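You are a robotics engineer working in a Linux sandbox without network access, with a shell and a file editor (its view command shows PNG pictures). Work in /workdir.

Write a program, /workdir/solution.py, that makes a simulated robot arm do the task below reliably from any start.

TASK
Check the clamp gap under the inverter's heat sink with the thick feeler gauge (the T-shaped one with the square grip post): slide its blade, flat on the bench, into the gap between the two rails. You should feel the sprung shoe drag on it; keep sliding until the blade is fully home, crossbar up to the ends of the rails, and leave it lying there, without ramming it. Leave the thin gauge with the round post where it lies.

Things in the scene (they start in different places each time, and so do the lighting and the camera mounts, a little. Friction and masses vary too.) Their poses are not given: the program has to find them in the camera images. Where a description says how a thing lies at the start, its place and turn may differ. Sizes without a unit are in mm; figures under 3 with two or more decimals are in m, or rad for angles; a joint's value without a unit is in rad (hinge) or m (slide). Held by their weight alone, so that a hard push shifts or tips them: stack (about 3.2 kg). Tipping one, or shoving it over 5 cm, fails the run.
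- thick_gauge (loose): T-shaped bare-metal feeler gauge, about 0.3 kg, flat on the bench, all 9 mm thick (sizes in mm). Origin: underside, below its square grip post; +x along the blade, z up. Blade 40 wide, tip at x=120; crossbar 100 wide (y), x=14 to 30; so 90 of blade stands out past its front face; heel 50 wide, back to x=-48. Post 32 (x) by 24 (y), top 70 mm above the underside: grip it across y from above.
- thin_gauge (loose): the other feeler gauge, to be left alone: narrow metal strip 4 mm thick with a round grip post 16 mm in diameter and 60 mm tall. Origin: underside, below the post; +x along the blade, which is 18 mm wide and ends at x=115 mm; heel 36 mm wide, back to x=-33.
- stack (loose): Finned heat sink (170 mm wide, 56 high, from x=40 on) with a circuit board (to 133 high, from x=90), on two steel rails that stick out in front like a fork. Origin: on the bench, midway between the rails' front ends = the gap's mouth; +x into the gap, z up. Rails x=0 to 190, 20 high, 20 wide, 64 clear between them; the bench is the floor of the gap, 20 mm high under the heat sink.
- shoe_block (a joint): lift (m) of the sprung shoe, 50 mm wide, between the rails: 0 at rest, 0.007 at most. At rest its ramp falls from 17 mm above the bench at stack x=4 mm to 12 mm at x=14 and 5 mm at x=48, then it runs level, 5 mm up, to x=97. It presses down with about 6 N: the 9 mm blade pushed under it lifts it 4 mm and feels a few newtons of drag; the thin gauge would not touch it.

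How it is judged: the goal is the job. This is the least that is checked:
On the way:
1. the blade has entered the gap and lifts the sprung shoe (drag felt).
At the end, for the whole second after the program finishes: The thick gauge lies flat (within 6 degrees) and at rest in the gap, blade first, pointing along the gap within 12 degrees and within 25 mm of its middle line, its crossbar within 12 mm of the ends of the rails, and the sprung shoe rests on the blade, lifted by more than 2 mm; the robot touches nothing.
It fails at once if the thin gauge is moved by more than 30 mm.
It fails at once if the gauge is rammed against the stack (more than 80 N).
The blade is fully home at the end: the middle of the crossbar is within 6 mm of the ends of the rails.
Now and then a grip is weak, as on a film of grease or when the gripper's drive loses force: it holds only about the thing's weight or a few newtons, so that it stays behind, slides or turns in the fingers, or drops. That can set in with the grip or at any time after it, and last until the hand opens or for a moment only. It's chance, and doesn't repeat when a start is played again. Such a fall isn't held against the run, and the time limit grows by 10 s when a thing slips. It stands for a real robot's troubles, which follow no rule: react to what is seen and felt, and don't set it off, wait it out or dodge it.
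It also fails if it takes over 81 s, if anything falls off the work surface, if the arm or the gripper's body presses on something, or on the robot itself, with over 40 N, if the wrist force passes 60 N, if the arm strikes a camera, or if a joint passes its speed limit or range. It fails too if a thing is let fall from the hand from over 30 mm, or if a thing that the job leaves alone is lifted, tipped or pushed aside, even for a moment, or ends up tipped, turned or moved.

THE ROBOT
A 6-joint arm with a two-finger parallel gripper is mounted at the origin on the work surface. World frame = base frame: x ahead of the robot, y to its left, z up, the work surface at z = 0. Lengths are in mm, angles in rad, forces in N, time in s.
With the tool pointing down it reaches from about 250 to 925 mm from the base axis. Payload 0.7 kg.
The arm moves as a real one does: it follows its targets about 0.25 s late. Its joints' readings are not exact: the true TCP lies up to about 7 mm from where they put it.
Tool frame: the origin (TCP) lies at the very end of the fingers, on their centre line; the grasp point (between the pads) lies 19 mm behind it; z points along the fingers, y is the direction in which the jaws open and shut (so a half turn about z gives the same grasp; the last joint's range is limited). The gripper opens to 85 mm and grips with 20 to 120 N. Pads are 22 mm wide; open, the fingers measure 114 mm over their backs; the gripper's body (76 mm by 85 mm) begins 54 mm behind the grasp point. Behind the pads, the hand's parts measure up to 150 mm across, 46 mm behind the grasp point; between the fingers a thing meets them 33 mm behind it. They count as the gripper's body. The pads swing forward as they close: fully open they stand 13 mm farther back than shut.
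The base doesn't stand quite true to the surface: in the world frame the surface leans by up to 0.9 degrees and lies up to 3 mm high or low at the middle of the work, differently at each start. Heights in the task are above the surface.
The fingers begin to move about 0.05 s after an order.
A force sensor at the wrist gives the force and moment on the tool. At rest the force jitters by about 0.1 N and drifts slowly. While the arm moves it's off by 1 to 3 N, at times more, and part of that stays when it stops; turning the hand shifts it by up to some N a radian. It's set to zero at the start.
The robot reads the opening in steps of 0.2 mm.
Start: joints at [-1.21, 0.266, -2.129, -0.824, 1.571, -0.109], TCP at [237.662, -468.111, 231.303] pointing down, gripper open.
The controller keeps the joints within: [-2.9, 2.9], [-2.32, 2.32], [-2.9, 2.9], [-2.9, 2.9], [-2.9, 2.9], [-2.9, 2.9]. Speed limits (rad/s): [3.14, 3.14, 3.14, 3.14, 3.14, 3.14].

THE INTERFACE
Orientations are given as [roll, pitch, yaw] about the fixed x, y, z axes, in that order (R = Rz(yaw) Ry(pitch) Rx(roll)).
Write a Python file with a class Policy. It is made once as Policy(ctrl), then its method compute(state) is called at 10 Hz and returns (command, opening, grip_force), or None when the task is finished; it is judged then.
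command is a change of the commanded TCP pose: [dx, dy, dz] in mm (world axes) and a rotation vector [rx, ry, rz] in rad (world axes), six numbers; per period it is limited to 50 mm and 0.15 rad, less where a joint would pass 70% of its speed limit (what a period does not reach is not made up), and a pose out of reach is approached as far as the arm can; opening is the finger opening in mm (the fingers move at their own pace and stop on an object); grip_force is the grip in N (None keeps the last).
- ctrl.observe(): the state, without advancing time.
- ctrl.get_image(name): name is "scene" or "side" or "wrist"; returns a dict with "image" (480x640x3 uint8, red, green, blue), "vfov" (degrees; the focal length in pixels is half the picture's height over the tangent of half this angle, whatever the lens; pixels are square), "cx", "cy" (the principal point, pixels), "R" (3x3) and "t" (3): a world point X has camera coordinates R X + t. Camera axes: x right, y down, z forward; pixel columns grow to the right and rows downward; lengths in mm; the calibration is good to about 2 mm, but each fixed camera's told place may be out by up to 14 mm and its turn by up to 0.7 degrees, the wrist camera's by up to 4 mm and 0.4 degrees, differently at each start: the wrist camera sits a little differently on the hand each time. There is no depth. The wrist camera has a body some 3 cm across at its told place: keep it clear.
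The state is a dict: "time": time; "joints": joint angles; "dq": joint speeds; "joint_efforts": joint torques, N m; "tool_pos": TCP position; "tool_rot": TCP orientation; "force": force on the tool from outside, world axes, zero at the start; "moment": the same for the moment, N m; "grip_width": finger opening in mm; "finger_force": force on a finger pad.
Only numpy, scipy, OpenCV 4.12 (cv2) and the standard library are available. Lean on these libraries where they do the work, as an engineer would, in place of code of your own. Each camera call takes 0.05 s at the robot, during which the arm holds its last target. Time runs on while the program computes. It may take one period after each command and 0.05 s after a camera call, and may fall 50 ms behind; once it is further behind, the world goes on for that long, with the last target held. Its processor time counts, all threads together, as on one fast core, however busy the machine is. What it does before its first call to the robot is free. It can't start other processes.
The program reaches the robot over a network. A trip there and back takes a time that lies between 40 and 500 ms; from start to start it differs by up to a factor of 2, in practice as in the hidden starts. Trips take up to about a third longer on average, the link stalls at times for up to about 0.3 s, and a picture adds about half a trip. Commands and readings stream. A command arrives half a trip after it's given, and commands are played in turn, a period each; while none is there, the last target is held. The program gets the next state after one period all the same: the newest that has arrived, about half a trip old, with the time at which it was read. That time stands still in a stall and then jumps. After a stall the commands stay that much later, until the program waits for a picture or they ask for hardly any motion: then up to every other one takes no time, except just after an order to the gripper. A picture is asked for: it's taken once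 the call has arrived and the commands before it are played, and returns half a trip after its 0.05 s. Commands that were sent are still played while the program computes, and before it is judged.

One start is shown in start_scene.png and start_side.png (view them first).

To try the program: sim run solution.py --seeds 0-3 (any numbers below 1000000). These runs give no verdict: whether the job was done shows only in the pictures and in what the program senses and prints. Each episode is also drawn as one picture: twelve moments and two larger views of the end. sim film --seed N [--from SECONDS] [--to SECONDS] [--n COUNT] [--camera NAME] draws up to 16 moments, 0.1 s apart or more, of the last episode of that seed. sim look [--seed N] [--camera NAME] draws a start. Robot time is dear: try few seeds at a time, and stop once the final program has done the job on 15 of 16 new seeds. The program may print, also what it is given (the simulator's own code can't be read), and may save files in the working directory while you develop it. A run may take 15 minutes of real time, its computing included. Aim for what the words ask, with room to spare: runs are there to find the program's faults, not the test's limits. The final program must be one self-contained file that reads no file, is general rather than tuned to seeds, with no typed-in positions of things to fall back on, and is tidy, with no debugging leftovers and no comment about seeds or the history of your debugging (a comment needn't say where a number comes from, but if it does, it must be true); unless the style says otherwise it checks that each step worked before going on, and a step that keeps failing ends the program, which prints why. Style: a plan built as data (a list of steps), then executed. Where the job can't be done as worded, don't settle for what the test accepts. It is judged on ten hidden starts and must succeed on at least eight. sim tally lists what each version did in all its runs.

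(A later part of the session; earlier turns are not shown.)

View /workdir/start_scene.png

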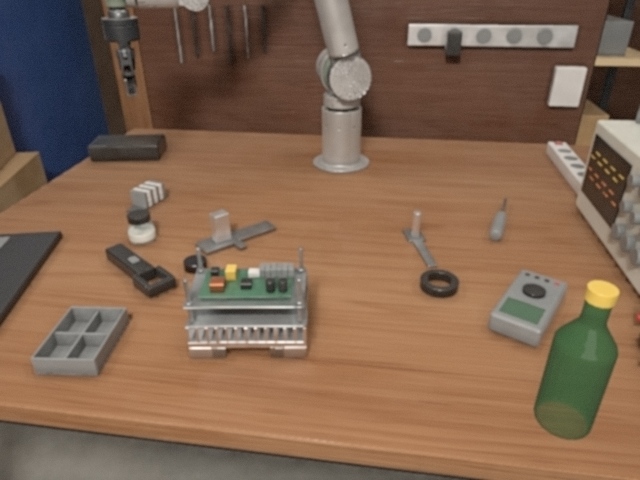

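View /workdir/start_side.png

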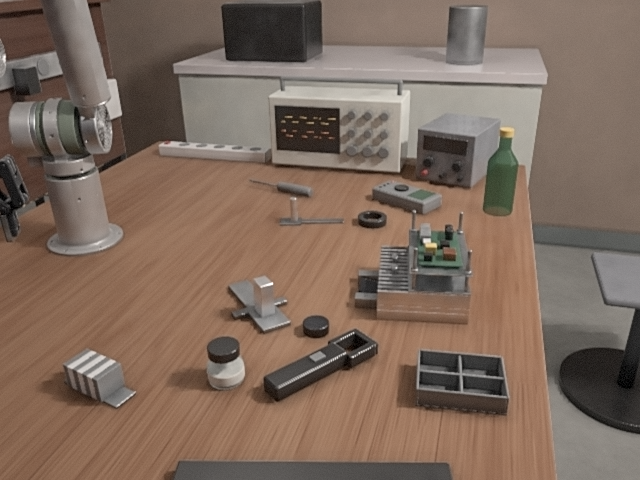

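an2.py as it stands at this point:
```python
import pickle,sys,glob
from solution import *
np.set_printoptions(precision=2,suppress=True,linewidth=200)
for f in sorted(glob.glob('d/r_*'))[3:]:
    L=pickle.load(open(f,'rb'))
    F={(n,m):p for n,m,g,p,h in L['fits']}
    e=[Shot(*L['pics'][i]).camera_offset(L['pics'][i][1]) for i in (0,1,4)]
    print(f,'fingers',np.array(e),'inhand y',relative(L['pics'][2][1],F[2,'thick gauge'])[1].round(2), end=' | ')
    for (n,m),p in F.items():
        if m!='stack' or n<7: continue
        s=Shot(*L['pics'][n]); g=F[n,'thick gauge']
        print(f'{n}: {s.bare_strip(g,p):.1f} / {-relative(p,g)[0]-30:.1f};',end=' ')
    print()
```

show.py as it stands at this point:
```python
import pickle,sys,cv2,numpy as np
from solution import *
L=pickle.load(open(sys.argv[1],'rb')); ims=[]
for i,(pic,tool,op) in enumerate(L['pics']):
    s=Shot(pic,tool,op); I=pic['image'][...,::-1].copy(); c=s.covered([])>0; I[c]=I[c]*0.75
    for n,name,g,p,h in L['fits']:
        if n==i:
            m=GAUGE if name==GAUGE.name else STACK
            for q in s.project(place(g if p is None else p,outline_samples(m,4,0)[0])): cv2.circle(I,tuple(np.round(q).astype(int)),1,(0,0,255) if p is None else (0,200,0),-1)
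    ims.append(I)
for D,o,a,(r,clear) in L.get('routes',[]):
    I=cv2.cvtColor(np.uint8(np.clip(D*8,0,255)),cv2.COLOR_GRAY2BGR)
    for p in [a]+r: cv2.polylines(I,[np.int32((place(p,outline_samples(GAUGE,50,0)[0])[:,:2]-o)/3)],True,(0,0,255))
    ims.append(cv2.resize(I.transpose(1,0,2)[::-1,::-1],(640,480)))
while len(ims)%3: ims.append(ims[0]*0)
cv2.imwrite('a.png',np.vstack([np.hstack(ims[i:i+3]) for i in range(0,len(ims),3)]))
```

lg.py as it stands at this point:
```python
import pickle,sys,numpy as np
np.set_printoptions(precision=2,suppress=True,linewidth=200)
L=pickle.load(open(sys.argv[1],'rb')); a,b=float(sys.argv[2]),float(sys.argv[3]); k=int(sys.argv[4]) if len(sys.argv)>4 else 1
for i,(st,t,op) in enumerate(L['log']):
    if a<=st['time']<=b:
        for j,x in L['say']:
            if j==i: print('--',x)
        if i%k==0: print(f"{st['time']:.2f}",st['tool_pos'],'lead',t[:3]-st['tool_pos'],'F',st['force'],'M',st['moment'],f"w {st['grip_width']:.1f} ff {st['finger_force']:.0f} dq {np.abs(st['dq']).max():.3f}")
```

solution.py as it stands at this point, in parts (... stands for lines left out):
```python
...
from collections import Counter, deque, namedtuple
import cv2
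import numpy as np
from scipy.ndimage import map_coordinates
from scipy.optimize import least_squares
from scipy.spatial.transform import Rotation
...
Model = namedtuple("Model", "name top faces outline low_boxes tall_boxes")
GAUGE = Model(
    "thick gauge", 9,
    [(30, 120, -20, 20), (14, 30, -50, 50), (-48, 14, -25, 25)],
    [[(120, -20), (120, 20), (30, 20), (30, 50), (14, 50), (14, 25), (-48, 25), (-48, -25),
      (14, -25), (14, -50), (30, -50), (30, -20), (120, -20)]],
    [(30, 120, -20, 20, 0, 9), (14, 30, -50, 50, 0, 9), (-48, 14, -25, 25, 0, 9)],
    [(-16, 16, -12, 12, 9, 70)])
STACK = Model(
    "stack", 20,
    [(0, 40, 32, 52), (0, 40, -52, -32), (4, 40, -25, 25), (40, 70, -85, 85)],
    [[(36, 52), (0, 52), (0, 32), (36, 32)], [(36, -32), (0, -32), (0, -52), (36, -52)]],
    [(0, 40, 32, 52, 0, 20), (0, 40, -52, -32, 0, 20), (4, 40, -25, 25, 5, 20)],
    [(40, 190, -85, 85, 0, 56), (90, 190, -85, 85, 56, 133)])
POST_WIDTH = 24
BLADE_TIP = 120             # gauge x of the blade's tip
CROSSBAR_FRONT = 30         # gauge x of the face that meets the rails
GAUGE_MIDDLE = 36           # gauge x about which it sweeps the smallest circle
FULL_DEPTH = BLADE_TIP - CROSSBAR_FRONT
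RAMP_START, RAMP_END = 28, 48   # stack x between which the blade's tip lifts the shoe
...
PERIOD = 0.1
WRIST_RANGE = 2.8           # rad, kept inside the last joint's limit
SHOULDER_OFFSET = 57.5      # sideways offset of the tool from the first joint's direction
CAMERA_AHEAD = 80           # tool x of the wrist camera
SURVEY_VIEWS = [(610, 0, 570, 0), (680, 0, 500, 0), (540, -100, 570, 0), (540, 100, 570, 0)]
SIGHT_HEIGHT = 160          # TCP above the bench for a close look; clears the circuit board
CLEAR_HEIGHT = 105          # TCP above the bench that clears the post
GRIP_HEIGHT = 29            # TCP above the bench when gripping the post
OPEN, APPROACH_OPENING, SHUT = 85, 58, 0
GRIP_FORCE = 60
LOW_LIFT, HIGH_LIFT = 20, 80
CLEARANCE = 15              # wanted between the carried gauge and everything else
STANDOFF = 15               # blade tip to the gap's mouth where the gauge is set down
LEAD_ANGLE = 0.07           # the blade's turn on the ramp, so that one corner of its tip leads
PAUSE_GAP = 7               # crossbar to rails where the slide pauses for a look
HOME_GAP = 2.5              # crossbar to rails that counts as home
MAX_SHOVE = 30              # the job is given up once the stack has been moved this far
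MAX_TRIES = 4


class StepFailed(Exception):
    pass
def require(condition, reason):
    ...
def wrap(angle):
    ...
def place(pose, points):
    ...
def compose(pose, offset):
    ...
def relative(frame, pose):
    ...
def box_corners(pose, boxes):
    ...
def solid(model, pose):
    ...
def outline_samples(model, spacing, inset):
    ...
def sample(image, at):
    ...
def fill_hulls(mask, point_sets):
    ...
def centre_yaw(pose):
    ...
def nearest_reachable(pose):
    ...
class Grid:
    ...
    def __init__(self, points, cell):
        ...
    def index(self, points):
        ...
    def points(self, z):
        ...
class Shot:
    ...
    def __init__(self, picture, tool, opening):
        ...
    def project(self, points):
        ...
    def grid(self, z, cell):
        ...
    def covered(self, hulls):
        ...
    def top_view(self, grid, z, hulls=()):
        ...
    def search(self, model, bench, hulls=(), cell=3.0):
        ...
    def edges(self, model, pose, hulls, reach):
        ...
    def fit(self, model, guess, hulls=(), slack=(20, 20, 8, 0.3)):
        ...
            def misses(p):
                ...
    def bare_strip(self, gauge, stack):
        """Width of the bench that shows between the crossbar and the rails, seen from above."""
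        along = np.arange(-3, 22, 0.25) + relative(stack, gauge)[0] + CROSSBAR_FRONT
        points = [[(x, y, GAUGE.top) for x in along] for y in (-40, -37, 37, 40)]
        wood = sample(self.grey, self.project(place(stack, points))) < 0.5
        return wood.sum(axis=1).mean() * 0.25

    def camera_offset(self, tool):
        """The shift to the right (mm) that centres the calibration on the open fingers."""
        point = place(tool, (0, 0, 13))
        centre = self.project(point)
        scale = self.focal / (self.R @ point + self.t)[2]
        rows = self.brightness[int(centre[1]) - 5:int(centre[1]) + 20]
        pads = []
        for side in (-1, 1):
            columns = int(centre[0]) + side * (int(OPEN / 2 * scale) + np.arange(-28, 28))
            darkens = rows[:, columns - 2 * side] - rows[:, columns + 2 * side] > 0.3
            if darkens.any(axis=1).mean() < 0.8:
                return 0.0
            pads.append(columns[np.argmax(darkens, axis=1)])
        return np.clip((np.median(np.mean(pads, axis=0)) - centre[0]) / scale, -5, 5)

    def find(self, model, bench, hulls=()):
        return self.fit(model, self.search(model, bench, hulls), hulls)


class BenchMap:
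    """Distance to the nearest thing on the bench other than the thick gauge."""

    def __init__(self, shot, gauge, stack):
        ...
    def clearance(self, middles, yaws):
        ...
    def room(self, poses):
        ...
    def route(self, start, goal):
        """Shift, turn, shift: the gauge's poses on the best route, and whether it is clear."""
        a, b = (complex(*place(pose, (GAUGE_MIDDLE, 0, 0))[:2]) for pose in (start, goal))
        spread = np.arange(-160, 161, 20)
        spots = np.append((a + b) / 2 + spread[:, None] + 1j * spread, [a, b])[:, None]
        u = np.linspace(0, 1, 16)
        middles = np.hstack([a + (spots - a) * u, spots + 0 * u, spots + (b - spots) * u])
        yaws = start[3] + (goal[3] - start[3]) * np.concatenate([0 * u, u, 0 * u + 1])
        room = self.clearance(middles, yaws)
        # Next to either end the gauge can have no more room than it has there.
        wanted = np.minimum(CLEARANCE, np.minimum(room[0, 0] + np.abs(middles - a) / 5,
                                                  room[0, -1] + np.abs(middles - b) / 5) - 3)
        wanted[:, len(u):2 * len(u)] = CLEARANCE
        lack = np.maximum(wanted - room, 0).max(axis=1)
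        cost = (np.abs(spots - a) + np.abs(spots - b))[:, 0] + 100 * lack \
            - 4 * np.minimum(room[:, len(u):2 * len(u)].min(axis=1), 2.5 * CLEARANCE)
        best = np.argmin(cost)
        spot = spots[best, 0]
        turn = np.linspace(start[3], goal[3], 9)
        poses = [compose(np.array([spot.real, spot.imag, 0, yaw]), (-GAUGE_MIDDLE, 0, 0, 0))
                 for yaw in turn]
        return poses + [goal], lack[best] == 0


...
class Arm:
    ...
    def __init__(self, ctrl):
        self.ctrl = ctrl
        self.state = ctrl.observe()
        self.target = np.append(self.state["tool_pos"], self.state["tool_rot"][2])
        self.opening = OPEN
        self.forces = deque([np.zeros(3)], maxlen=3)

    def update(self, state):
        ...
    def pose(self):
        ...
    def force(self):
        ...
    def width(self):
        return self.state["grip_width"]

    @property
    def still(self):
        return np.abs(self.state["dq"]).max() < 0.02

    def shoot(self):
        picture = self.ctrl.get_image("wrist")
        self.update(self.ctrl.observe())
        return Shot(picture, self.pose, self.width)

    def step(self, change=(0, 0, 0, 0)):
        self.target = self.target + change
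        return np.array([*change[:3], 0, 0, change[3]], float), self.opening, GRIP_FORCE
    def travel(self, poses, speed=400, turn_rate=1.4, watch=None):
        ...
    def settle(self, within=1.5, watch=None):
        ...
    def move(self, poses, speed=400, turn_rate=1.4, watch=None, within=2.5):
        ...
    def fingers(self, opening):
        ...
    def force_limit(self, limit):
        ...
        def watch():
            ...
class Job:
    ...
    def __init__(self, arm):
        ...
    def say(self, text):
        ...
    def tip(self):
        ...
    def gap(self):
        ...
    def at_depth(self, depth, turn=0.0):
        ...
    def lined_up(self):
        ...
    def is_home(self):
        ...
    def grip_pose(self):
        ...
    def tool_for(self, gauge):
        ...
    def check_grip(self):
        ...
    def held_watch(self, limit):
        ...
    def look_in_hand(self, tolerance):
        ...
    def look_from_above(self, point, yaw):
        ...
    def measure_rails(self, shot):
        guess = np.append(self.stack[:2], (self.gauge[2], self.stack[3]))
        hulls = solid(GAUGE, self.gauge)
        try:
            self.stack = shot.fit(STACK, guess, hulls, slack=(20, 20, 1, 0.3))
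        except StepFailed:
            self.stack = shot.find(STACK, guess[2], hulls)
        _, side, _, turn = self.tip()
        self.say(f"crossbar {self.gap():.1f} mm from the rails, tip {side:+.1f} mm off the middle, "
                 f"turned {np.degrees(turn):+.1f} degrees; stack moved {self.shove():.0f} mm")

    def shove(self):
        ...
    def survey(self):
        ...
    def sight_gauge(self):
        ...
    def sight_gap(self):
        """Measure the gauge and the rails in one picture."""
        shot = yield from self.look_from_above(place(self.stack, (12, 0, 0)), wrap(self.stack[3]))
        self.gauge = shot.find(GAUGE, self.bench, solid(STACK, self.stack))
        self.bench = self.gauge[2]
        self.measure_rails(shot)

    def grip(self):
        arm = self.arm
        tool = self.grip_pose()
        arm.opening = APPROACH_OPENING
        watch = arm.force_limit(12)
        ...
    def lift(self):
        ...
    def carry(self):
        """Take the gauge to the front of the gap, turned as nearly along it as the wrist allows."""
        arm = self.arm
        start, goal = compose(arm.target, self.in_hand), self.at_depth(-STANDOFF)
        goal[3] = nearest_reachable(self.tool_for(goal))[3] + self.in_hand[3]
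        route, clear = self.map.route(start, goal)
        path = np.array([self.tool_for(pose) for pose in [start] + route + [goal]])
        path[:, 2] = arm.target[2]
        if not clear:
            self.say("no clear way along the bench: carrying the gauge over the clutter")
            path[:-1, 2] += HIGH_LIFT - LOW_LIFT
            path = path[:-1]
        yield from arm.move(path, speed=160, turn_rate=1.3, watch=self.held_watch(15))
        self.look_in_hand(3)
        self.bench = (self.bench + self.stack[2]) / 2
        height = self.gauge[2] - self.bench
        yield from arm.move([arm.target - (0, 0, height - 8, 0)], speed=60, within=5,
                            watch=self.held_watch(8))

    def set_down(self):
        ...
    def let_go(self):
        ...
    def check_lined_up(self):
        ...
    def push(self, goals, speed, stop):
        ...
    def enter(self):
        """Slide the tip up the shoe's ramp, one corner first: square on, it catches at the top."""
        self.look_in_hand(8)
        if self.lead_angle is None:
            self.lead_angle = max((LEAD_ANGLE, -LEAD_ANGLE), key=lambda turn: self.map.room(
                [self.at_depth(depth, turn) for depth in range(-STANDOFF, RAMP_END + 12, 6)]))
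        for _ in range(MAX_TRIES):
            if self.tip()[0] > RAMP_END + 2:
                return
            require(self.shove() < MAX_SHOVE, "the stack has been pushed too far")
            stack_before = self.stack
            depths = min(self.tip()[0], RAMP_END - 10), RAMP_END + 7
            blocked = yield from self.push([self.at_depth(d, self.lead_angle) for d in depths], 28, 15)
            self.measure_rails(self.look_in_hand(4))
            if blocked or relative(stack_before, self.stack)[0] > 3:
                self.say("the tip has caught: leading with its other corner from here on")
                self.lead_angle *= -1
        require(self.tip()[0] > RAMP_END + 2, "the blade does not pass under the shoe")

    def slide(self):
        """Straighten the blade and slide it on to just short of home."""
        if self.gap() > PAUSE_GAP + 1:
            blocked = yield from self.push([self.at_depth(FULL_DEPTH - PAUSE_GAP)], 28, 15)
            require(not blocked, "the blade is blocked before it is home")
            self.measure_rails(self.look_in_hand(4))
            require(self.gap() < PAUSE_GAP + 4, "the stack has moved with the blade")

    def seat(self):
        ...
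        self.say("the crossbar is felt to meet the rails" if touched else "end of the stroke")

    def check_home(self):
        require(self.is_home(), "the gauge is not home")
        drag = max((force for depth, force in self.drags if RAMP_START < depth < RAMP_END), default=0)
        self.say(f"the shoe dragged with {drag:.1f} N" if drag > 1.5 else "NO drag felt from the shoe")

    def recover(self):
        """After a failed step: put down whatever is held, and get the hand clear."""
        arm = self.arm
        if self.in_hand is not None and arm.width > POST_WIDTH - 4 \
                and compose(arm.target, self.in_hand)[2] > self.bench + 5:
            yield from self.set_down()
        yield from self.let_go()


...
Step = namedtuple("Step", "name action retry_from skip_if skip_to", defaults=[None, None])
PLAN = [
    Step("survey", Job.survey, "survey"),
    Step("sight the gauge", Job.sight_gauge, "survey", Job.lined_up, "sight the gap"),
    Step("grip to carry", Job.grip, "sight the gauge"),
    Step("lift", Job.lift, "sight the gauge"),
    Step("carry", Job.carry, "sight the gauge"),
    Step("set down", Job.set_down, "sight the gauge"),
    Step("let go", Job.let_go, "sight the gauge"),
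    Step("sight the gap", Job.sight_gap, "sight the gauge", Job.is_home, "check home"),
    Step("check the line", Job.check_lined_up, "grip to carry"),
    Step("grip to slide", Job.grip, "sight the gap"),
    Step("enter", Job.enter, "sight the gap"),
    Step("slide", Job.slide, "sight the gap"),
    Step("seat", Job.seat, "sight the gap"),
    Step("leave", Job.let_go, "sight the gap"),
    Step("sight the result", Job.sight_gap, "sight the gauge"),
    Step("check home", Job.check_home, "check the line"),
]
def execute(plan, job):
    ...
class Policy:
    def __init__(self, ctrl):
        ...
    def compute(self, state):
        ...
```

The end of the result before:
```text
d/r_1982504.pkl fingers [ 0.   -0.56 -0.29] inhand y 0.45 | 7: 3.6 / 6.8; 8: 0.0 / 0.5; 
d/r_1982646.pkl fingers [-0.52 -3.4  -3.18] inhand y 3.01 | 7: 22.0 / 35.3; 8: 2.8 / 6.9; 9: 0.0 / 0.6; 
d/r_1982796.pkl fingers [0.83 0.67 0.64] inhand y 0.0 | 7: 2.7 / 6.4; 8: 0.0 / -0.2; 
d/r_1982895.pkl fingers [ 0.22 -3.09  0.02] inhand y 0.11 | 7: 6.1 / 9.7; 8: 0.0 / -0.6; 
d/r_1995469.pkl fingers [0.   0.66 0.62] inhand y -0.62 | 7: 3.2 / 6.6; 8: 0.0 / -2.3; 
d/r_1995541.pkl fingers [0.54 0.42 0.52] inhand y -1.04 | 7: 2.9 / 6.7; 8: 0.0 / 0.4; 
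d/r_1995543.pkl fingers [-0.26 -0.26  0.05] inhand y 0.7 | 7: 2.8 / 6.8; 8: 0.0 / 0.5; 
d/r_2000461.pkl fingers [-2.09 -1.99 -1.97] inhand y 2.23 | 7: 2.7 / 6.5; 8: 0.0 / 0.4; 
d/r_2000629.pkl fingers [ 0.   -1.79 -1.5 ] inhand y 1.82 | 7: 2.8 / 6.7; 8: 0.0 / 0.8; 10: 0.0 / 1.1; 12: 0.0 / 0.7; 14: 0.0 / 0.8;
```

```bash
cd /workdir; python3 - <<'E'
s=open('solution.py').read()
def rep(a,b):
    global s
    assert s.count(a)==1,a
    s=s.replace(a,b)
def between(a,b,new):
    global s
    i=s.index(a); j=s.index(b,i); s=s[:i]+new+s[j:]
between("    def camera_offset","    def find(self",'''    def camera_offset(self, tool):
        """The sideways shift (mm) that centres the calibration on the open fingers, or None."""
        point = place(tool, (0, 0, 13))
        centre = self.project(point)
        scale = self.focal / (self.R @ point + self.t)[2]
        rows = self.brightness[int(centre[1]) - 5:int(centre[1]) + 20]
        pads = []
        for side in (-1, 1):
            columns = int(centre[0]) + side * (int(OPEN / 2 * scale) + np.arange(-28, 28))
            darkens = rows[:, columns - 2 * side] - rows[:, columns + 2 * side] > 0.3
            pads.append(columns[np.argmax(darkens, axis=1)])
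        left, right = (np.array(pads) - centre[0]) / scale
        print(np.percentile(right-left,[10,50,90]).round(1),end='')
        plausible = np.abs(right - left - OPEN) < 4
        return np.median((left + right)[plausible]) / 2 if plausible.mean() > 0.7 else None

''')
open('solution.py','w').write(s)
E
sed -i 's/np.array(e)/np.array(e,float)/' an2.py; python3 an2.py | cut -d'|' -f1; python3 show.py d/r_1982646.pkl; python3 -c "
import cv2;I=cv2.imread('a.png');cv2.imwrite('a.png',I[:480])"
```

View /workdir/a.png

```text
[76.1 76.4 76.9][83.5 84.1 84.7][84.  84.6 85.2]d/r_1982504.pkl fingers [  nan -0.56 -0.29] inhand y 0.45 
[88.  88.9 89.8][83.2 83.5 84.1][83.4 83.7 84.3]d/r_1982646.pkl fingers [  nan -3.4  -3.18] inhand y 3.01 
[83.7 84.3 85. ][83.8 84.1 84.7][83.7 84.  84.6]d/r_1982796.pkl fingers [0.83 0.67 0.64] inhand y 0.0 
[82.5 83.1 83.7][76.6 89.6 91.3][82.3 82.8 83.4]d/r_1982895.pkl fingers [0.22  nan 0.02] inhand y 0.11 
[74.2 82.5 83.1][82.2 82.2 82.8][82.2 82.5 82.8]d/r_1995469.pkl fingers [0.81 0.66 0.62] inhand y -0.62 
[84.6 84.9 85.5][84.7 85.  85.6][84.4 84.9 85.5]d/r_1995541.pkl fingers [0.54 0.42 0.52] inhand y -1.04 
[81.  81.3 81.9][81.  81.3 81.6][80.9 81.3 81.9]d/r_1995543.pkl fingers [nan nan nan] inhand y 0.7 
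[83.4 84.  84.6][83.1 83.8 84.4][83.1 83.7 84.3]d/r_2000461.pkl fingers [-2.09 -1.99 -1.97] inhand y 2.23 
[77.  77.3 77.6][83.5 84.1 85. ][83.4 84.  84.5]d/r_2000629.pkl fingers [  nan -1.79 -1.5 ] inhand y 1.82
```

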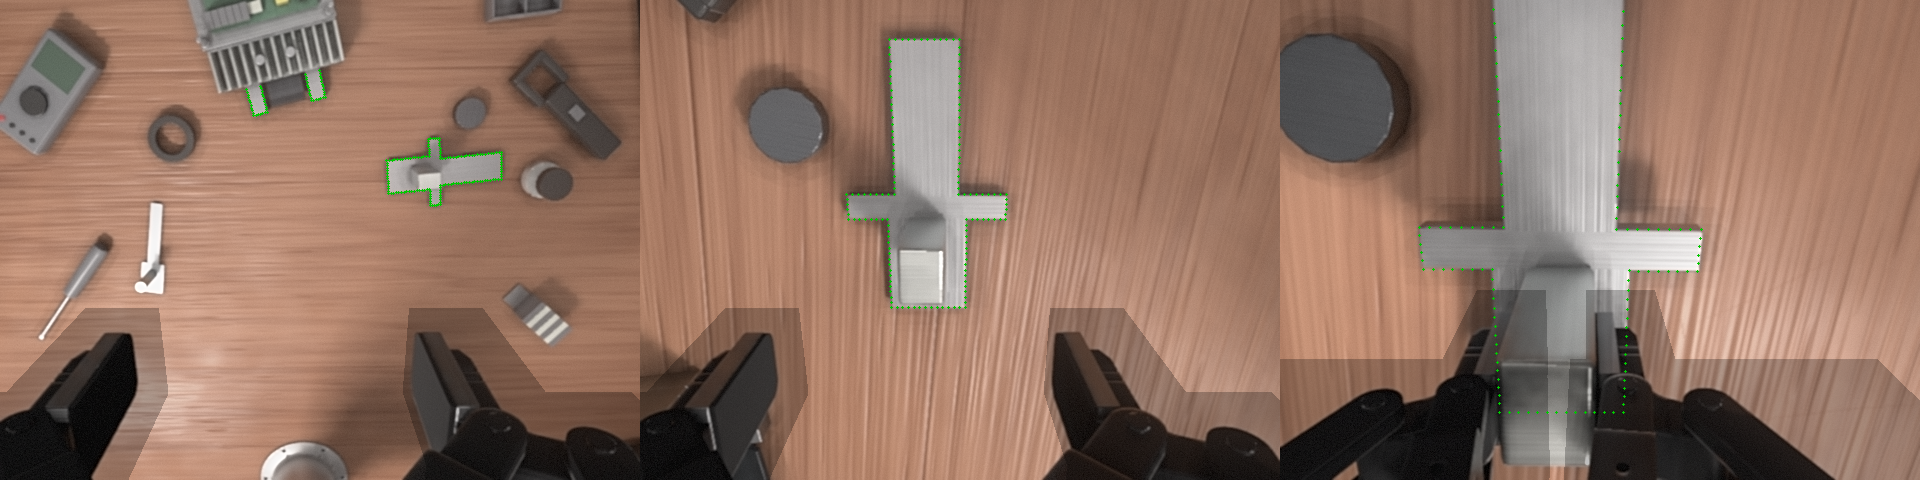

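```bash
cd /workdir; python3 - <<'E'
s=open('solution.py').read()
def rep(a,b):
    global s
    assert s.count(a)==1,a
    s=s.replace(a,b)
def between(a,b,new):
    global s
    i=s.index(a); j=s.index(b,i); s=s[:i]+new+s[j:]
rep("        print(np.percentile(right-left,[10,50,90]).round(1),end='')\n","")
rep("np.abs(right - left - OPEN) < 4","(right - left > OPEN - 5) & (right - left < OPEN + 2)")
rep('''        return Shot(picture, self.pose, self.width)''','''        shot = Shot(picture, self.pose, self.width)
        offset = shot.camera_offset(self.pose) if self.width > OPEN - 1 else None
        if offset is not None:
            self.camera_offsets.append(offset)
        shot.t[0] += np.median(self.camera_offsets or [0])
        return shot''')
rep('''    def shoot(self):
''','''    def shoot(self):
        """A wrist picture, its calibration centred on the fingers."""
''')
rep('''        self.forces = deque(''','''        self.camera_offsets = []
        self.forces = deque(''')
rep('''            self.stack = shot.find(STACK, guess[2], hulls)
''','''            self.stack = shot.find(STACK, guess[2], hulls)

    def report(self):
''')
rep('''        self.measure_rails(shot)
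''','''        self.measure_rails(shot)
        if self.lined_up() and self.gap() < 5:
            # So near home the ends of the rails merge with the crossbar and cannot be fitted.
            strip = shot.bare_strip(self.gauge, self.stack)
            self.stack = compose(self.stack, (strip - self.gap(), 0, 0, 0))
        self.report()
''')
s=s.replace('''            self.measure_rails(self.look_in_hand(4))
''','''            self.measure_rails(self.look_in_hand(4))
            self.report()
''')
rep("HOME_GAP = 2.5 ","HOME_GAP = 2   ")
rep("lack[best] == 0","lack[best] == 0 and room[0, 0] > 5")
rep('''        self.bench = (self.bench + self.stack[2]) / 2
''','''        self.bench = (self.bench + self.stack[2]) / 2      # between the last two places seen
''')
between('''        drag = max((force for depth''','''    def recover''','''        before = np.median([f for depth, f in self.drags if 0 < depth < RAMP_START - 3] or [0])
        on_ramp = max((f for depth, f in self.drags if RAMP_START < depth < RAMP_END), default=0)
        self.say(f"{'the shoe was felt' if on_ramp > before + 1 else 'the shoe was NOT felt'}: "
                 f"drag {before:.1f} N before it, {on_ramp:.1f} N on its ramp")

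''')
rep('''            yield from self.set_down()
        yield from self.let_go()
''','''            yield from self.set_down()
        if self.in_hand is not None or arm.target[2] < self.bench + CLEAR_HEIGHT:
            yield from self.let_go()
''')
open('solution.py','w').write(s)
E
cat solution.py tail.py > dev.py; for s in 13 26 31 10; do sim run dev.py --seeds $s > o$s.txt; done; cat o13.txt; cat o26.txt o31.txt o10.txt | grep -v '  fit'
```

```text
seed 13: ran (44.57 s, 0.36 s of it while the program computed)
  peaks (forces smoothed over 0.04 s; joint_speed as a share of its limit): {'wrist_N': 11.85, 'joint_speed': 0.43}
  printed:
      0.0 s  survey
            fit 0 stack [689.98  42.94  -2.81] -1.77 d [ 0.08  2.99 -2.81 -1.77]
            fit 0 thick gauge [ 479.33 -142.31    0.92] 163.8 d [-0.95 -1.75  0.92  1.8 ]
      3.4 s  sight the gauge
            fit 1 thick gauge [ 476.98 -139.28   -2.6 ] 163.61 d [-0.2  -0.45 -3.52  1.61]
      6.3 s  grip to carry
      9.4 s  lift
            fit 2 thick gauge [ 475.75 -138.99   15.93] 163.43 d [ 0.5   0.17 -1.03 -0.19]
     11.1 s  carry
     18.1 s  'carry' failed: the arm stays 12 mm from its target
     23.3 s  sight the gauge
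     28.8 s  'sight the gauge' failed: the arm stays 12 mm from its target
     28.8 s  survey
     33.0 s  'survey' failed: the arm stays 12 mm from its target
     33.0 s  survey
     36.3 s  'survey' failed: the arm stays 12 mm from its target
     36.3 s  survey
     39.7 s  'survey' failed: the arm stays 12 mm from its target
     39.7 s  survey
     43.0 s  'survey' failed: the arm stays 12 mm from its target
     43.0 s  giving up: 'survey' failed 4 times
    d/r_2022002.pkl
seed 13 drawn, picture: /workdir/pics/film_17_13.png
1 run
seed 26: ran (57.48 s, 0.37 s of it while the program computed)
  peaks (forces smoothed over 0.04 s; joint_speed as a share of its limit): {'wrist_N': 20.18, 'joint_speed': 0.43}
  printed:
      0.0 s  survey
      3.8 s  sight the gauge
      7.4 s  grip to carry
     11.2 s  lift
     13.6 s  'lift' failed: the gauge has moved 20 mm in the fingers
     14.9 s  sight the gauge
     17.0 s  grip to carry
     20.6 s  lift
     22.9 s  carry
     29.2 s  set down
     31.9 s  let go
     33.4 s  sight the gap
     37.7 s  crossbar 116.3 mm from the rails, tip +25.4 mm off the middle, turned +12.1 degrees; stack moved 3 mm
     37.7 s  check the line
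     37.7 s  grip to slide
     41.3 s  enter
     47.2 s  crossbar 36.2 mm from the rails, tip +0.5 mm off the middle, turned +4.4 degrees; stack moved 4 mm
     47.2 s  slide
     50.0 s  crossbar 6.6 mm from the rails, tip -0.7 mm off the middle, turned -0.1 degrees; stack moved 3 mm
     50.0 s  seat
     52.3 s  the crossbar is felt to meet the rails
     52.3 s  leave
     53.7 s  sight the result
     55.9 s  crossbar -0.0 mm from the rails, tip -0.3 mm off the middle, turned +0.2 degrees; stack moved 4 mm
     55.9 s  check home
     55.9 s  the shoe was felt: drag 0.4 N before it, 5.8 N on its ramp
     55.9 s  done
    d/r_2027849.pkl
seed 26 drawn, picture: /workdir/pics/film_18_26.png
1 run
seed 31: ran (46.88 s, 0.64 s of it while the program computed)
  peaks (forces smoothed over 0.04 s; joint_speed as a share of its limit): {'wrist_N': 32.11, 'joint_speed': 0.41}
  printed:
      0.0 s  survey
      3.7 s  sight the gauge
      7.4 s  grip to carry
     11.0 s  lift
     13.3 s  carry
     19.1 s  set down
     22.3 s  let go
     23.7 s  sight the gap
     26.3 s  crossbar 104.9 mm from the rails, tip -7.2 mm off the middle, turned +0.1 degrees; stack moved 6 mm
     26.3 s  check the line
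     26.3 s  grip to slide
     29.9 s  enter
     35.6 s  crossbar 38.1 mm from the rails, tip -3.2 mm off the middle, turned +4.0 degrees; stack moved 7 mm
     35.6 s  slide
     38.4 s  crossbar 7.4 mm from the rails, tip -0.6 mm off the middle, turned -0.2 degrees; stack moved 7 mm
     38.4 s  seat
     41.6 s  the crossbar is felt to meet the rails
     41.6 s  leave
     43.0 s  sight the result
     45.3 s  crossbar -0.0 mm from the rails, tip +0.4 mm off the middle, turned +0.2 degrees; stack moved 7 mm
     45.3 s  check home
     45.3 s  the shoe was felt: drag 7.6 N before it, 12.1 N on its ramp
     45.3 s  done
    d/r_2032796.pkl
seed 31 drawn, picture: /workdir/pics/film_19_31.png
1 run
seed 10: ran (43.42 s, 0.47 s of it while the program computed)
  peaks (forces smoothed over 0.04 s; joint_speed as a share of its limit): {'wrist_N': 15.57, 'joint_speed': 0.43}
  printed:
      0.0 s  survey
      3.7 s  sight the gauge
      7.4 s  grip to carry
     10.7 s  lift
     13.0 s  carry
     18.5 s  set down
     21.0 s  let go
     22.4 s  sight the gap
     24.7 s  crossbar 105.3 mm from the rails, tip +2.1 mm off the middle, turned -0.2 degrees; stack moved 3 mm
     24.7 s  check the line
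     24.7 s  grip to slide
     28.2 s  enter
     33.4 s  crossbar 35.4 mm from the rails, tip -0.2 mm off the middle, turned -3.8 degrees; stack moved 3 mm
     33.4 s  slide
     36.0 s  crossbar 6.2 mm from the rails, tip +0.3 mm off the middle, turned -0.0 degrees; stack moved 3 mm
     36.0 s  seat
     38.3 s  the crossbar is felt to meet the rails
     38.3 s  leave
     39.7 s  sight the result
     41.8 s  crossbar -0.0 mm from the rails, tip +0.2 mm off the middle, turned +0.5 degrees; stack moved 4 mm
     41.8 s  check home
     41.8 s  the shoe was felt: drag 0.2 N before it, 3.1 N on its ramp
     41.8 s  done
    d/r_2037050.pkl
seed 10 drawn, picture: /workdir/pics/film_20_10.png
1 run
```

```bash
cd /workdir; python3 - <<'E'
import pickle,numpy as np
np.set_printoptions(precision=2,suppress=True,linewidth=200)
L=pickle.load(open('d/r_2022002.pkl','rb'))
for st,t,op in L['log']:
    if 11<st['time']<17.5: print(round(st['time'],2),t,st['tool_pos'],st['tool_rot'],st['joints'],st['dq'][[0,5]])
E
python3 lg.py d/r_2032796.pkl 28.5 42 2
```

```text
11.25 [ 487.5  -127.61   46.4    -0.29] [ 476.69 -139.28   46.73] [-3.14  0.   -0.29] [-0.4   0.71 -2.36 -1.49  1.57 -0.11] [0. 0.]
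11.36 [ 498.03 -115.95   46.4    -0.29] [ 476.68 -139.28   46.74] [-3.14  0.   -0.29] [-0.4   0.71 -2.36 -1.49  1.57 -0.11] [-0. -0.]
11.44 [ 508.56 -104.28   46.4    -0.29] [ 476.7  -139.29   46.75] [-3.14  0.   -0.29] [-0.4   0.71 -2.36 -1.49  1.57 -0.11] [-0.  0.]
11.55 [519.09 -92.61  46.4   -0.29] [ 476.63 -139.26   46.7 ] [-3.14  0.   -0.29] [-0.4   0.71 -2.36 -1.49  1.57 -0.11] [0.   0.03]
11.64 [529.62 -80.95  46.4   -0.29] [ 476.93 -137.93   46.4 ] [-3.14  0.   -0.29] [-0.4   0.71 -2.35 -1.49  1.57 -0.11] [0.06 0.07]
11.76 [540.11 -69.31  46.4   -0.29] [ 482.2  -133.32   47.02] [ 3.14  0.   -0.29] [-0.38  0.71 -2.34 -1.48  1.57 -0.1 ] [0.16 0.16]
11.85 [547.24 -60.    46.4   -0.24] [ 489.21 -126.62   47.85] [ 3.14 -0.   -0.29] [-0.37  0.71 -2.33 -1.47  1.57 -0.08] [0.22 0.2 ]
11.96 [551.01 -53.03  46.4   -0.16] [ 499.27 -116.44   49.09] [ 3.14 -0.   -0.29] [-0.34  0.71 -2.31 -1.45  1.57 -0.05] [0.25 0.24]
12.06 [551.46 -48.36  46.4   -0.03] [ 509.2  -105.7    49.26] [ 3.14 -0.   -0.29] [-0.31  0.71 -2.29 -1.43  1.57 -0.03] [0.26 0.25]
12.16 [551.32 -43.75  46.4    0.1 ] [519.03 -94.3   48.39] [ 3.14 -0.   -0.29] [-0.29  0.71 -2.27 -1.41  1.57 -0.  ] [0.26 0.26]
12.24 [550.59 -39.19  46.4    0.23] [527.28 -84.85  47.76] [ 3.14 -0.   -0.28] [-0.27  0.72 -2.25 -1.4   1.57  0.02] [0.24 0.19]
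12.35 [549.26 -34.69  46.4    0.35] [536.63 -73.73  47.27] [ 3.14 -0.   -0.27] [-0.24  0.72 -2.22 -1.38  1.57  0.03] [ 0.21 -0.  ]
12.46 [547.41 -30.47  46.4    0.48] [543.82 -64.07  47.01] [ 3.14 -0.   -0.23] [-0.22  0.73 -2.21 -1.36  1.57  0.  ] [ 0.17 -0.42]
12.56 [545.02 -26.51  46.4    0.61] [548.   -56.76  46.98] [ 3.14 -0.   -0.15] [-0.21  0.73 -2.2  -1.35  1.57 -0.06] [ 0.13 -0.77]
12.65 [542.11 -22.84  46.4    0.74] [549.94 -51.26  46.98] [ 3.14 -0.   -0.06] [-0.2   0.73 -2.19 -1.35  1.57 -0.14] [ 0.11 -0.96]
12.76 [538.81 -19.61  46.4    0.86] [550.77 -45.61  46.98] [ 3.14 -0.    0.07] [-0.19  0.73 -2.19 -1.35  1.57 -0.25] [ 0.09 -1.08]
12.86 [535.12 -16.84  46.4    0.99] [551.13 -40.91  46.96] [ 3.14 -0.    0.19] [-0.18  0.73 -2.19 -1.35  1.57 -0.37] [ 0.08 -1.13]
12.96 [531.05 -14.51  46.4    1.12] [551.44 -36.56  46.97] [ 3.14 -0.    0.31] [-0.17  0.73 -2.19 -1.35  1.57 -0.48] [ 0.08 -1.16]
13.06 [526.78 -12.75  46.4    1.25] [550.37 -32.34  46.68] [ 3.14 -0.    0.44] [-0.16  0.73 -2.2  -1.35  1.57 -0.6 ] [ 0.07 -1.17]
13.13 [522.32 -11.56  46.4    1.38] [548.52 -29.23  46.1 ] [-3.14  0.    0.54] [-0.16  0.73 -2.2  -1.36  1.57 -0.69] [ 0.07 -1.18]
13.26 [517.67 -10.93  46.4    1.5 ] [544.85 -24.46  45.04] [-3.14  0.    0.7 ] [-0.15  0.73 -2.21 -1.37  1.57 -0.85] [ 0.06 -1.19]
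13.32 [513.06 -10.89  46.4    1.63] [542.58 -22.15  44.43] [-3.14  0.    0.78] [-0.15  0.73 -2.22 -1.37  1.57 -0.93] [ 0.05 -1.2 ]
13.46 [508.48 -11.45  46.4    1.76] [537.55 -18.13  43.48] [-3.14  0.    0.95] [-0.14  0.73 -2.23 -1.38  1.57 -1.09] [ 0.04 -1.21]
13.51 [503.93 -12.61  46.4    1.89] [535.67 -16.85  43.47] [-3.14  0.    1.02] [-0.14  0.73 -2.24 -1.39  1.57 -1.15] [ 0.04 -1.21]
13.51 [499.64 -14.3   46.4    2.01] [535.67 -16.85  43.47] [-3.14  0.    1.02] [-0.14  0.73 -2.24 -1.39  1.57 -1.15] [ 0.04 -1.21]
13.73 [495.6  -16.53  46.4    2.14] [526.34 -12.73  43.53] [-3.14  0.    1.3 ] [-0.13  0.72 -2.27 -1.41  1.57 -1.44] [ 0.01 -1.24]
13.86 [491.81 -19.3   46.4    2.27] [520.79 -11.65  43.51] [-3.14 -0.    1.46] [-0.13  0.72 -2.28 -1.43  1.57 -1.59] [ 0.   -1.06]
13.96 [488.46 -22.47  46.4    2.4 ] [517.52 -11.22  43.49] [-3.14 -0.    1.55] [-0.13  0.72 -2.29 -1.43  1.57 -1.68] [ 0.   -0.76]
14.05 [485.54 -26.05  46.4    2.52] [515.05 -10.89  43.57] [-3.14 -0.    1.62] [-0.13  0.72 -2.3  -1.44  1.57 -1.76] [-0.   -0.91]
14.16 [483.07 -30.03  46.4    2.65] [511.22 -10.37  43.58] [-3.14 -0.    1.73] [-0.13  0.72 -2.31 -1.45  1.57 -1.87] [ 0.   -1.09]
14.26 [484.88 -28.86  46.4    2.74] [507.2   -9.84  43.55] [-3.14 -0.    1.85] [-0.13  0.72 -2.32 -1.46  1.57 -1.98] [-0.   -1.19]
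14.35 [491.02 -22.48  46.4    2.78] [503.46 -10.28  43.56] [-3.14 -0.    1.96] [-0.13  0.72 -2.33 -1.47  1.57 -2.1 ] [-0.04 -1.25]
14.45 [501.5  -10.87  46.4    2.78] [499.45 -12.04  43.55] [-3.14 -0.    2.09] [-0.14  0.71 -2.34 -1.48  1.57 -2.23] [-0.06 -1.28]
14.55 [512.03   0.8   46.4    2.78] [495.69 -14.53  43.57] [-3.14 -0.    2.22] [-0.14  0.71 -2.36 -1.49  1.57 -2.36] [-0.07 -1.3 ]
14.62 [522.55  12.46  46.4    2.78] [493.07 -16.71  43.57] [-3.14 -0.    2.31] [-0.15  0.71 -2.36 -1.5   1.57 -2.46] [-0.07 -1.31]
14.76 [533.08  24.13  46.4    2.78] [488.98 -21.07  43.55] [-3.14 -0.01  2.48] [-0.16  0.71 -2.37 -1.51  1.57 -2.64] [-0.07 -1.24]
14.86 [543.61  35.8   46.4    2.78] [487.55 -22.28  43.5 ] [-3.14 -0.01  2.59] [-0.16  0.71 -2.38 -1.51  1.57 -2.75] [-0.   -0.92]
14.93 [550.63  43.57  46.4    2.78] [487.56 -21.7   43.52] [-3.14 -0.01  2.65] [-0.16  0.71 -2.38 -1.51  1.57 -2.81] [ 0.08 -0.59]
15.05 [554.14  47.46  46.4    2.78] [491.31 -13.5   43.47] [-3.14 -0.01  2.71] [-0.14  0.71 -2.37 -1.5   1.57 -2.85] [ 0.21 -0.17]
15.16 [554.14  47.46  46.4    2.78] [500.79  -2.63  44.66] [-3.13 -0.    2.74] [-0.12  0.71 -2.34 -1.48  1.57 -2.86] [0.24 0.  ]
15.24 [554.14  47.46  46.4    2.78] [509.24   6.58  45.92] [-3.14 -0.    2.75] [-0.1   0.71 -2.32 -1.46  1.56 -2.85] [0.24 0.15]
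15.36 [554.14  47.46  46.4    2.78] [521.86  19.85  48.21] [-3.14  0.    2.76] [-0.07  0.71 -2.28 -1.43  1.56 -2.83] [0.24 0.19]
15.46 [554.14  47.46  46.4    2.78] [532.55  31.42  49.22] [-3.14  0.01  2.76] [-0.05  0.71 -2.25 -1.4   1.56 -2.81] [0.22 0.2 ]
15.56 [554.14  47.46  46.4    2.78] [541.94  42.1   49.34] [-3.14  0.01  2.77] [-0.03  0.72 -2.22 -1.37  1.56 -2.79] [0.18 0.17]
15.66 [554.14  47.46  46.4    2.78] [548.79  50.33  48.68] [-3.14  0.01  2.77] [-0.01  0.73 -2.2  -1.35  1.56 -2.78] [0.12 0.12]
15.75 [554.14  47.46  46.4    2.78] [552.43  54.95  47.91] [-3.14  0.    2.77] [-0.    0.73 -2.18 -1.34  1.56 -2.77] [0.06 0.07]
15.86 [554.14  47.46  46.4    2.78] [554.44  57.4   47.33] [-3.14  0.    2.77] [ 0.    0.73 -2.18 -1.34  1.56 -2.76] [0.03 0.03]
15.93 [554.14  47.46  46.4    2.78] [555.13  58.14  47.14] [-3.14  0.    2.76] [ 0.    0.73 -2.17 -1.33  1.56 -2.76] [0.01 0.02]
16.05 [554.14  47.46  46.4    2.78] [555.65  58.66  46.99] [-3.13  0.    2.76] [ 0.01  0.73 -2.17 -1.33  1.56 -2.76] [0.01 0.01]
16.15 [554.14  47.46  46.4    2.78] [555.85  58.88  46.95] [-3.13  0.    2.76] [ 0.01  0.73 -2.17 -1.33  1.56 -2.76] [0. 0.]
16.26 [554.14  47.46  46.4    2.78] [555.94  59.04  46.93] [-3.13  0.    2.76] [ 0.01  0.73 -2.17 -1.33  1.56 -2.76] [0. 0.]
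16.36 [554.14  47.46  46.4    2.78] [555.99  59.15  46.92] [-3.13  0.    2.76] [ 0.01  0.73 -2.17 -1.33  1.56 -2.76] [0. 0.]
16.46 [554.14  47.46  46.4    2.78] [556.03  59.2   46.92] [-3.13  0.    2.76] [ 0.01  0.73 -2.17 -1.33  1.56 -2.76] [0. 0.]
16.52 [554.14  47.46  46.4    2.78] [556.02  59.23  46.92] [-3.13  0.    2.76] [ 0.01  0.73 -2.17 -1.33  1.56 -2.76] [ 0. -0.]
16.66 [554.14  47.46  46.4    2.78] [556.02  59.27  46.9 ] [-3.13  0.    2.76] [ 0.01  0.73 -2.17 -1.33  1.56 -2.76] [0. 0.]
16.76 [554.14  47.46  46.4    2.78] [556.05  59.28  46.92] [-3.13  0.    2.76] [ 0.01  0.73 -2.17 -1.33  1.56 -2.76] [ 0. -0.]
16.86 [554.14  47.46  46.4    2.78] [556.03  59.28  46.91] [-3.13  0.    2.76] [ 0.01  0.73 -2.17 -1.33  1.56 -2.76] [0. 0.]
16.95 [554.14  47.46  46.4    2.78] [556.04  59.29  46.91] [-3.13  0.    2.76] [ 0.01  0.73 -2.17 -1.33  1.56 -2.76] [-0.  0.]
17.05 [554.14  47.46  46.4    2.78] [556.04  59.28  46.91] [-3.13  0.    2.76] [ 0.01  0.73 -2.17 -1.33  1.56 -2.76] [0. 0.]
17.16 [554.14  47.46  46.4    2.78] [556.04  59.28  46.92] [-3.13  0.    2.76] [ 0.01  0.73 -2.17 -1.33  1.56 -2.76] [0. 0.]
17.25 [554.14  47.46  46.4    2.78] [556.04  59.28  46.91] [-3.13  0.    2.76] [ 0.01  0.73 -2.17 -1.33  1.56 -2.76] [ 0. -0.]
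17.36 [554.14  47.46  46.4    2.78] [556.04  59.28  46.91] [-3.13  0.    2.76] [ 0.01  0.73 -2.17 -1.33  1.56 -2.76] [-0.  0.]
17.45 [554.14  47.46  46.4    2.78] [556.05  59.29  46.92] [-3.13  0.    2.76] [ 0.01  0.73 -2.17 -1.33  1.56 -2.76] [0. 0.]
28.52 [448.49  45.98  28.07] lead [-0.95 -1.17 -3.4 ] F [-0.57 -0.03 -0.25] M [-0.01  0.01 -0.  ] w 58.1 ff 0 dq 0.066
28.73 [448.06  44.88  26.08] lead [-0.52 -0.06 -1.41] F [-0.28  0.1   0.05] M [-0.    0.01  0.  ] w 58.1 ff 0 dq 0.016
28.93 [447.84  44.55  25.5 ] lead [-0.31  0.26 -0.84] F [-0.71 -0.11  0.11] M [0.   0.01 0.  ] w 58.1 ff 0 dq 0.005
29.10 [447.73  44.51  25.3 ] lead [-0.19  0.3  -0.64] F [-0.28 -0.11 -0.  ] M [-0.    0.01  0.  ] w 58.1 ff 0 dq 0.002
29.31 [447.68  44.51  25.23] lead [-0.15  0.3  -0.56] F [-0.31 -0.28  0.12] M [-0.01  0.01  0.01] w 58.1 ff 0 dq 0.002
29.50 [447.69  44.51  25.21] lead [-0.15  0.31 -0.55] F [-0.46 -0.33  0.27] M [-0.    0.01  0.  ] w 31.1 ff 0 dq 0.000
29.73 [448.02  44.42  25.46] lead [-0.48  0.4  -0.8 ] F [-0.71 -0.38  1.59] M [0.1  0.11 0.01] w 23.3 ff 61 dq 0.001
-- enter
29.93 [448.    44.42  25.46] lead [-0.2  -0.03 -0.76] F [-0.7  -0.26  1.36] M [0.09 0.11 0.01] w 23.3 ff 61 dq 0.001
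30.88 [448.    44.42  25.45] lead [ 0.3  -0.83 -0.69] F [-0.9  -0.24  1.44] M [0.09 0.11 0.01] w 23.3 ff 61 dq 0.002
31.12 [447.99  44.42  25.45] lead [ 5.91 -0.85 -0.63] F [-0.64 -0.41  1.27] M [0.09 0.1  0.01] w 23.3 ff 61 dq 0.001
31.29 [448.02  44.42  25.46] lead [11.48 -0.88 -0.58] F [-0.8  -0.16  1.36] M [0.09 0.1  0.01] w 23.3 ff 61 dq 0.002
31.52 [448.    44.42  25.46] lead [17.1  -0.89 -0.53] F [-0.15  0.41  0.87] M [ 0.15 -0.   -0.02] w 23.3 ff 61 dq 0.141
31.73 [448.03  43.64  25.42] lead [22.67 -0.14 -0.39] F [0.45 0.72 5.24] M [ 0.34 -0.07 -0.05] w 23.3 ff 61 dq 0.143
31.93 [450.1   43.31  25.37] lead [26.2   0.16 -0.14] F [-7.89 -0.43 31.41] M [0.23 1.39 0.  ] w 23.3 ff 64 dq 0.064
32.12 [455.06  43.17  25.42] lead [26.83  0.29  0.01] F [-8.23  0.15 31.05] M [0.25 1.44 0.03] w 23.3 ff 64 dq 0.089
32.30 [459.95  43.02  25.47] lead [27.55  0.42  0.16] F [-8.05 -0.09 30.99] M [0.26 1.47 0.03] w 23.3 ff 64 dq 0.087
32.48 [465.14  42.85  25.53] lead [27.95  0.56  0.3 ] F [-8.42 -0.04 30.89] M [0.27 1.48 0.03] w 23.3 ff 64 dq 0.091
32.73 [471.94  42.66  25.6 ] lead [26.76  0.73  0.43] F [-8.01 -0.06 29.95] M [0.26 1.43 0.03] w 23.3 ff 64 dq 0.087
32.93 [477.79  42.46  25.67] lead [26.51  0.9   0.57] F [-8.03  0.19 29.1 ] M [0.25 1.36 0.03] w 23.3 ff 64 dq 0.089
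33.10 [482.44  42.31  25.72] lead [27.46  1.04  0.72] F [-7.29  0.02 27.69] M [0.24 1.28 0.03] w 23.3 ff 64 dq 0.089
33.33 [488.97  42.13  25.79] lead [26.53  1.19  0.85] F [-7.33 -0.37 26.32] M [0.24 1.19 0.02] w 23.3 ff 64 dq 0.085
33.53 [493.84  41.96  25.84] lead [23.46  1.35  0.86] F [-11.19   0.3   29.39] M [0.23 1.76 0.02] w 23.3 ff 64 dq 0.085
33.72 [498.93  41.82  25.9 ] lead [18.38  1.5   0.8 ] F [-11.34   0.04  28.41] M [0.23 1.7  0.02] w 23.3 ff 64 dq 0.086
33.92 [504.58  41.65  25.96] lead [12.72  1.67  0.74] F [-10.46  -0.05  25.62] M [0.22 1.54 0.02] w 23.3 ff 64 dq 0.086
34.08 [508.49  41.53  26.03] lead [8.81 1.78 0.68] F [-12.51   0.03  25.14] M [0.22 1.6  0.  ] w 23.3 ff 64 dq 0.080
34.33 [513.44  41.36  26.12] lead [3.87 1.95 0.59] F [-6.44  0.01 12.39] M [0.18 0.63 0.04] w 23.3 ff 62 dq 0.028
34.54 [514.34  41.34  26.12] lead [2.96 1.98 0.59] F [-6.28  0.07 11.63] M [0.17 0.58 0.04] w 23.3 ff 62 dq 0.006
34.73 [514.5   41.32  26.11] lead [2.8  1.99 0.59] F [-6.19  0.07 11.69] M [0.17 0.56 0.03] w 23.3 ff 62 dq 0.002
-- crossbar 38.1 mm from the rails, tip -3.2 mm off the middle, turned +4.0 degrees; stack moved 7 mm
-- slide
35.71 [514.52  41.33  26.11] lead [8.09 3.77 0.79] F [-6.32 -0.13 11.42] M [0.17 0.6  0.04] w 23.3 ff 62 dq 0.000
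35.79 [514.53  41.33  26.13] lead [13.38  5.56  0.98] F [-6.36 -0.06 11.63] M [0.17 0.6  0.04] w 23.3 ff 62 dq 0.002
36.09 [514.52  41.33  26.13] lead [18.7   7.35  1.18] F [-6.29  0.29 11.7 ] M [0.17 0.61 0.04] w 23.3 ff 62 dq 0.001
36.29 [514.81  41.31  26.13] lead [23.71  9.16  1.38] F [-6.55  0.44 11.65] M [0.26 0.57 0.09] w 23.3 ff 62 dq 0.030
36.48 [517.81  41.26  26.18] lead [26.03 11.01  1.52] F [-5.04  0.58  5.84] M [0.28 0.25 0.12] w 23.3 ff 62 dq 0.072
36.70 [523.72  42.6   26.68] lead [21.89 10.26  1.05] F [-3.56 -0.82  0.32] M [-0.07  0.35 -0.06] w 23.3 ff 61 dq 0.101
36.86 [528.76  45.69  26.87] lead [16.84  7.17  0.86] F [-2.88 -0.56 -2.03] M [-0.07  0.46 -0.07] w 23.3 ff 60 dq 0.092
37.10 [535.75  49.33  27.15] lead [9.85 3.53 0.58] F [-2.54 -0.43 -4.65] M [ 0.01  0.59 -0.02] w 23.3 ff 60 dq 0.086
37.29 [540.91  51.24  27.39] lead [4.69 1.62 0.34] F [-2.33 -0.29 -6.51] M [ 0.03  0.69 -0.  ] w 23.3 ff 60 dq 0.074
37.45 [543.73  52.17  27.54] lead [1.87 0.69 0.19] F [-1.67 -0.48 -7.92] M [0.04 0.77 0.  ] w 23.3 ff 60 dq 0.034
-- crossbar 7.4 mm from the rails, tip -0.6 mm off the middle, turned -0.2 degrees; stack moved 7 mm
-- seat
38.51 [545.49  52.51  27.94] lead [ 0.91  0.33 -0.22] F [-1.47  0.12 -8.96] M [0.05 0.89 0.  ] w 23.3 ff 60 dq 0.001
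38.70 [545.48  52.51  27.94] lead [ 1.72  0.3  -0.24] F [-1.66 -0.07 -9.52] M [0.05 0.89 0.  ] w 23.3 ff 60 dq 0.002
38.89 [545.49  52.53  27.93] lead [ 2.51  0.27 -0.24] F [-1.61  0.09 -9.3 ] M [0.06 0.88 0.01] w 23.3 ff 60 dq 0.001
39.10 [545.81  52.51  28.07] lead [ 2.99  0.26 -0.39] F [-1.72  0.12 -9.36] M [0.05 0.88 0.  ] w 23.3 ff 60 dq 0.012
39.31 [546.87  52.5   28.48] lead [ 2.73  0.26 -0.82] F [-1.73 -0.31 -9.39] M [0.05 0.88 0.01] w 23.3 ff 59 dq 0.013
39.48 [547.35  52.5   28.48] lead [ 3.06  0.24 -0.84] F [-1.75 -0.02 -9.55] M [0.05 0.89 0.  ] w 23.3 ff 59 dq 0.011
39.69 [548.18  52.52  28.6 ] lead [ 3.02  0.2  -0.97] F [-1.85 -0.35 -9.07] M [0.03 0.9  0.01] w 23.3 ff 59 dq 0.013
39.91 [549.1   52.52  28.81] lead [ 2.9   0.18 -1.19] F [-1.95 -0.22 -9.3 ] M [0.03 0.9  0.01] w 23.3 ff 59 dq 0.011
40.09 [549.69  52.52  28.51] lead [ 3.11  0.16 -0.91] F [-1.83 -0.37 -9.13] M [0.02 0.88 0.01] w 23.3 ff 59 dq 0.011
40.31 [550.45  52.5   28.24] lead [ 3.15  0.16 -0.65] F [-1.74 -0.09 -9.22] M [0.02 0.86 0.02] w 23.3 ff 59 dq 0.012
40.49 [551.16  52.5   28.19] lead [ 3.24  0.14 -0.62] F [-1.64  0.07 -9.25] M [ 0.03  0.85 -0.  ] w 23.3 ff 59 dq 0.012
40.71 [552.01  52.49  28.17] lead [ 3.19  0.12 -0.61] F [-1.76 -0.15 -9.24] M [0.03 0.85 0.01] w 23.3 ff 59 dq 0.011
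40.85 [552.15  52.49  27.93] lead [ 3.25  0.13 -0.37] F [-3.31  0.45 -8.92] M [ 0.09  1.16 -0.05] w 23.3 ff 59 dq 0.010
41.10 [552.72  52.47  27.75] lead [ 2.68  0.14 -0.19] F [-5.72 -0.79 -8.09] M [-0.09  1.55 -0.17] w 23.3 ff 60 dq 0.013
41.28 [553.41  52.44  27.75] lead [ 1.99  0.17 -0.19] F [-6.04 -0.92 -7.89] M [-0.12  1.58 -0.13] w 23.3 ff 60 dq 0.012
41.51 [554.27  52.46  27.75] lead [ 0.    0.   -0.19] F [-6.07 -0.57 -7.75] M [-0.08  1.59 -0.09] w 23.3 ff 60 dq 0.009
-- the crossbar is felt to meet the rails
-- leave
41.70 [554.64  52.45  27.75] lead [-0.37  0.01 -0.19] F [-5.88 -0.68 -7.43] M [-0.06  1.6  -0.07] w 23.3 ff 60 dq 0.003
41.92 [554.74  52.45  27.75] lead [-0.47  0.01 -0.19] F [-6.21 -0.45 -7.27] M [-0.06  1.62 -0.07] w 23.3 ff 60 dq 0.002
```

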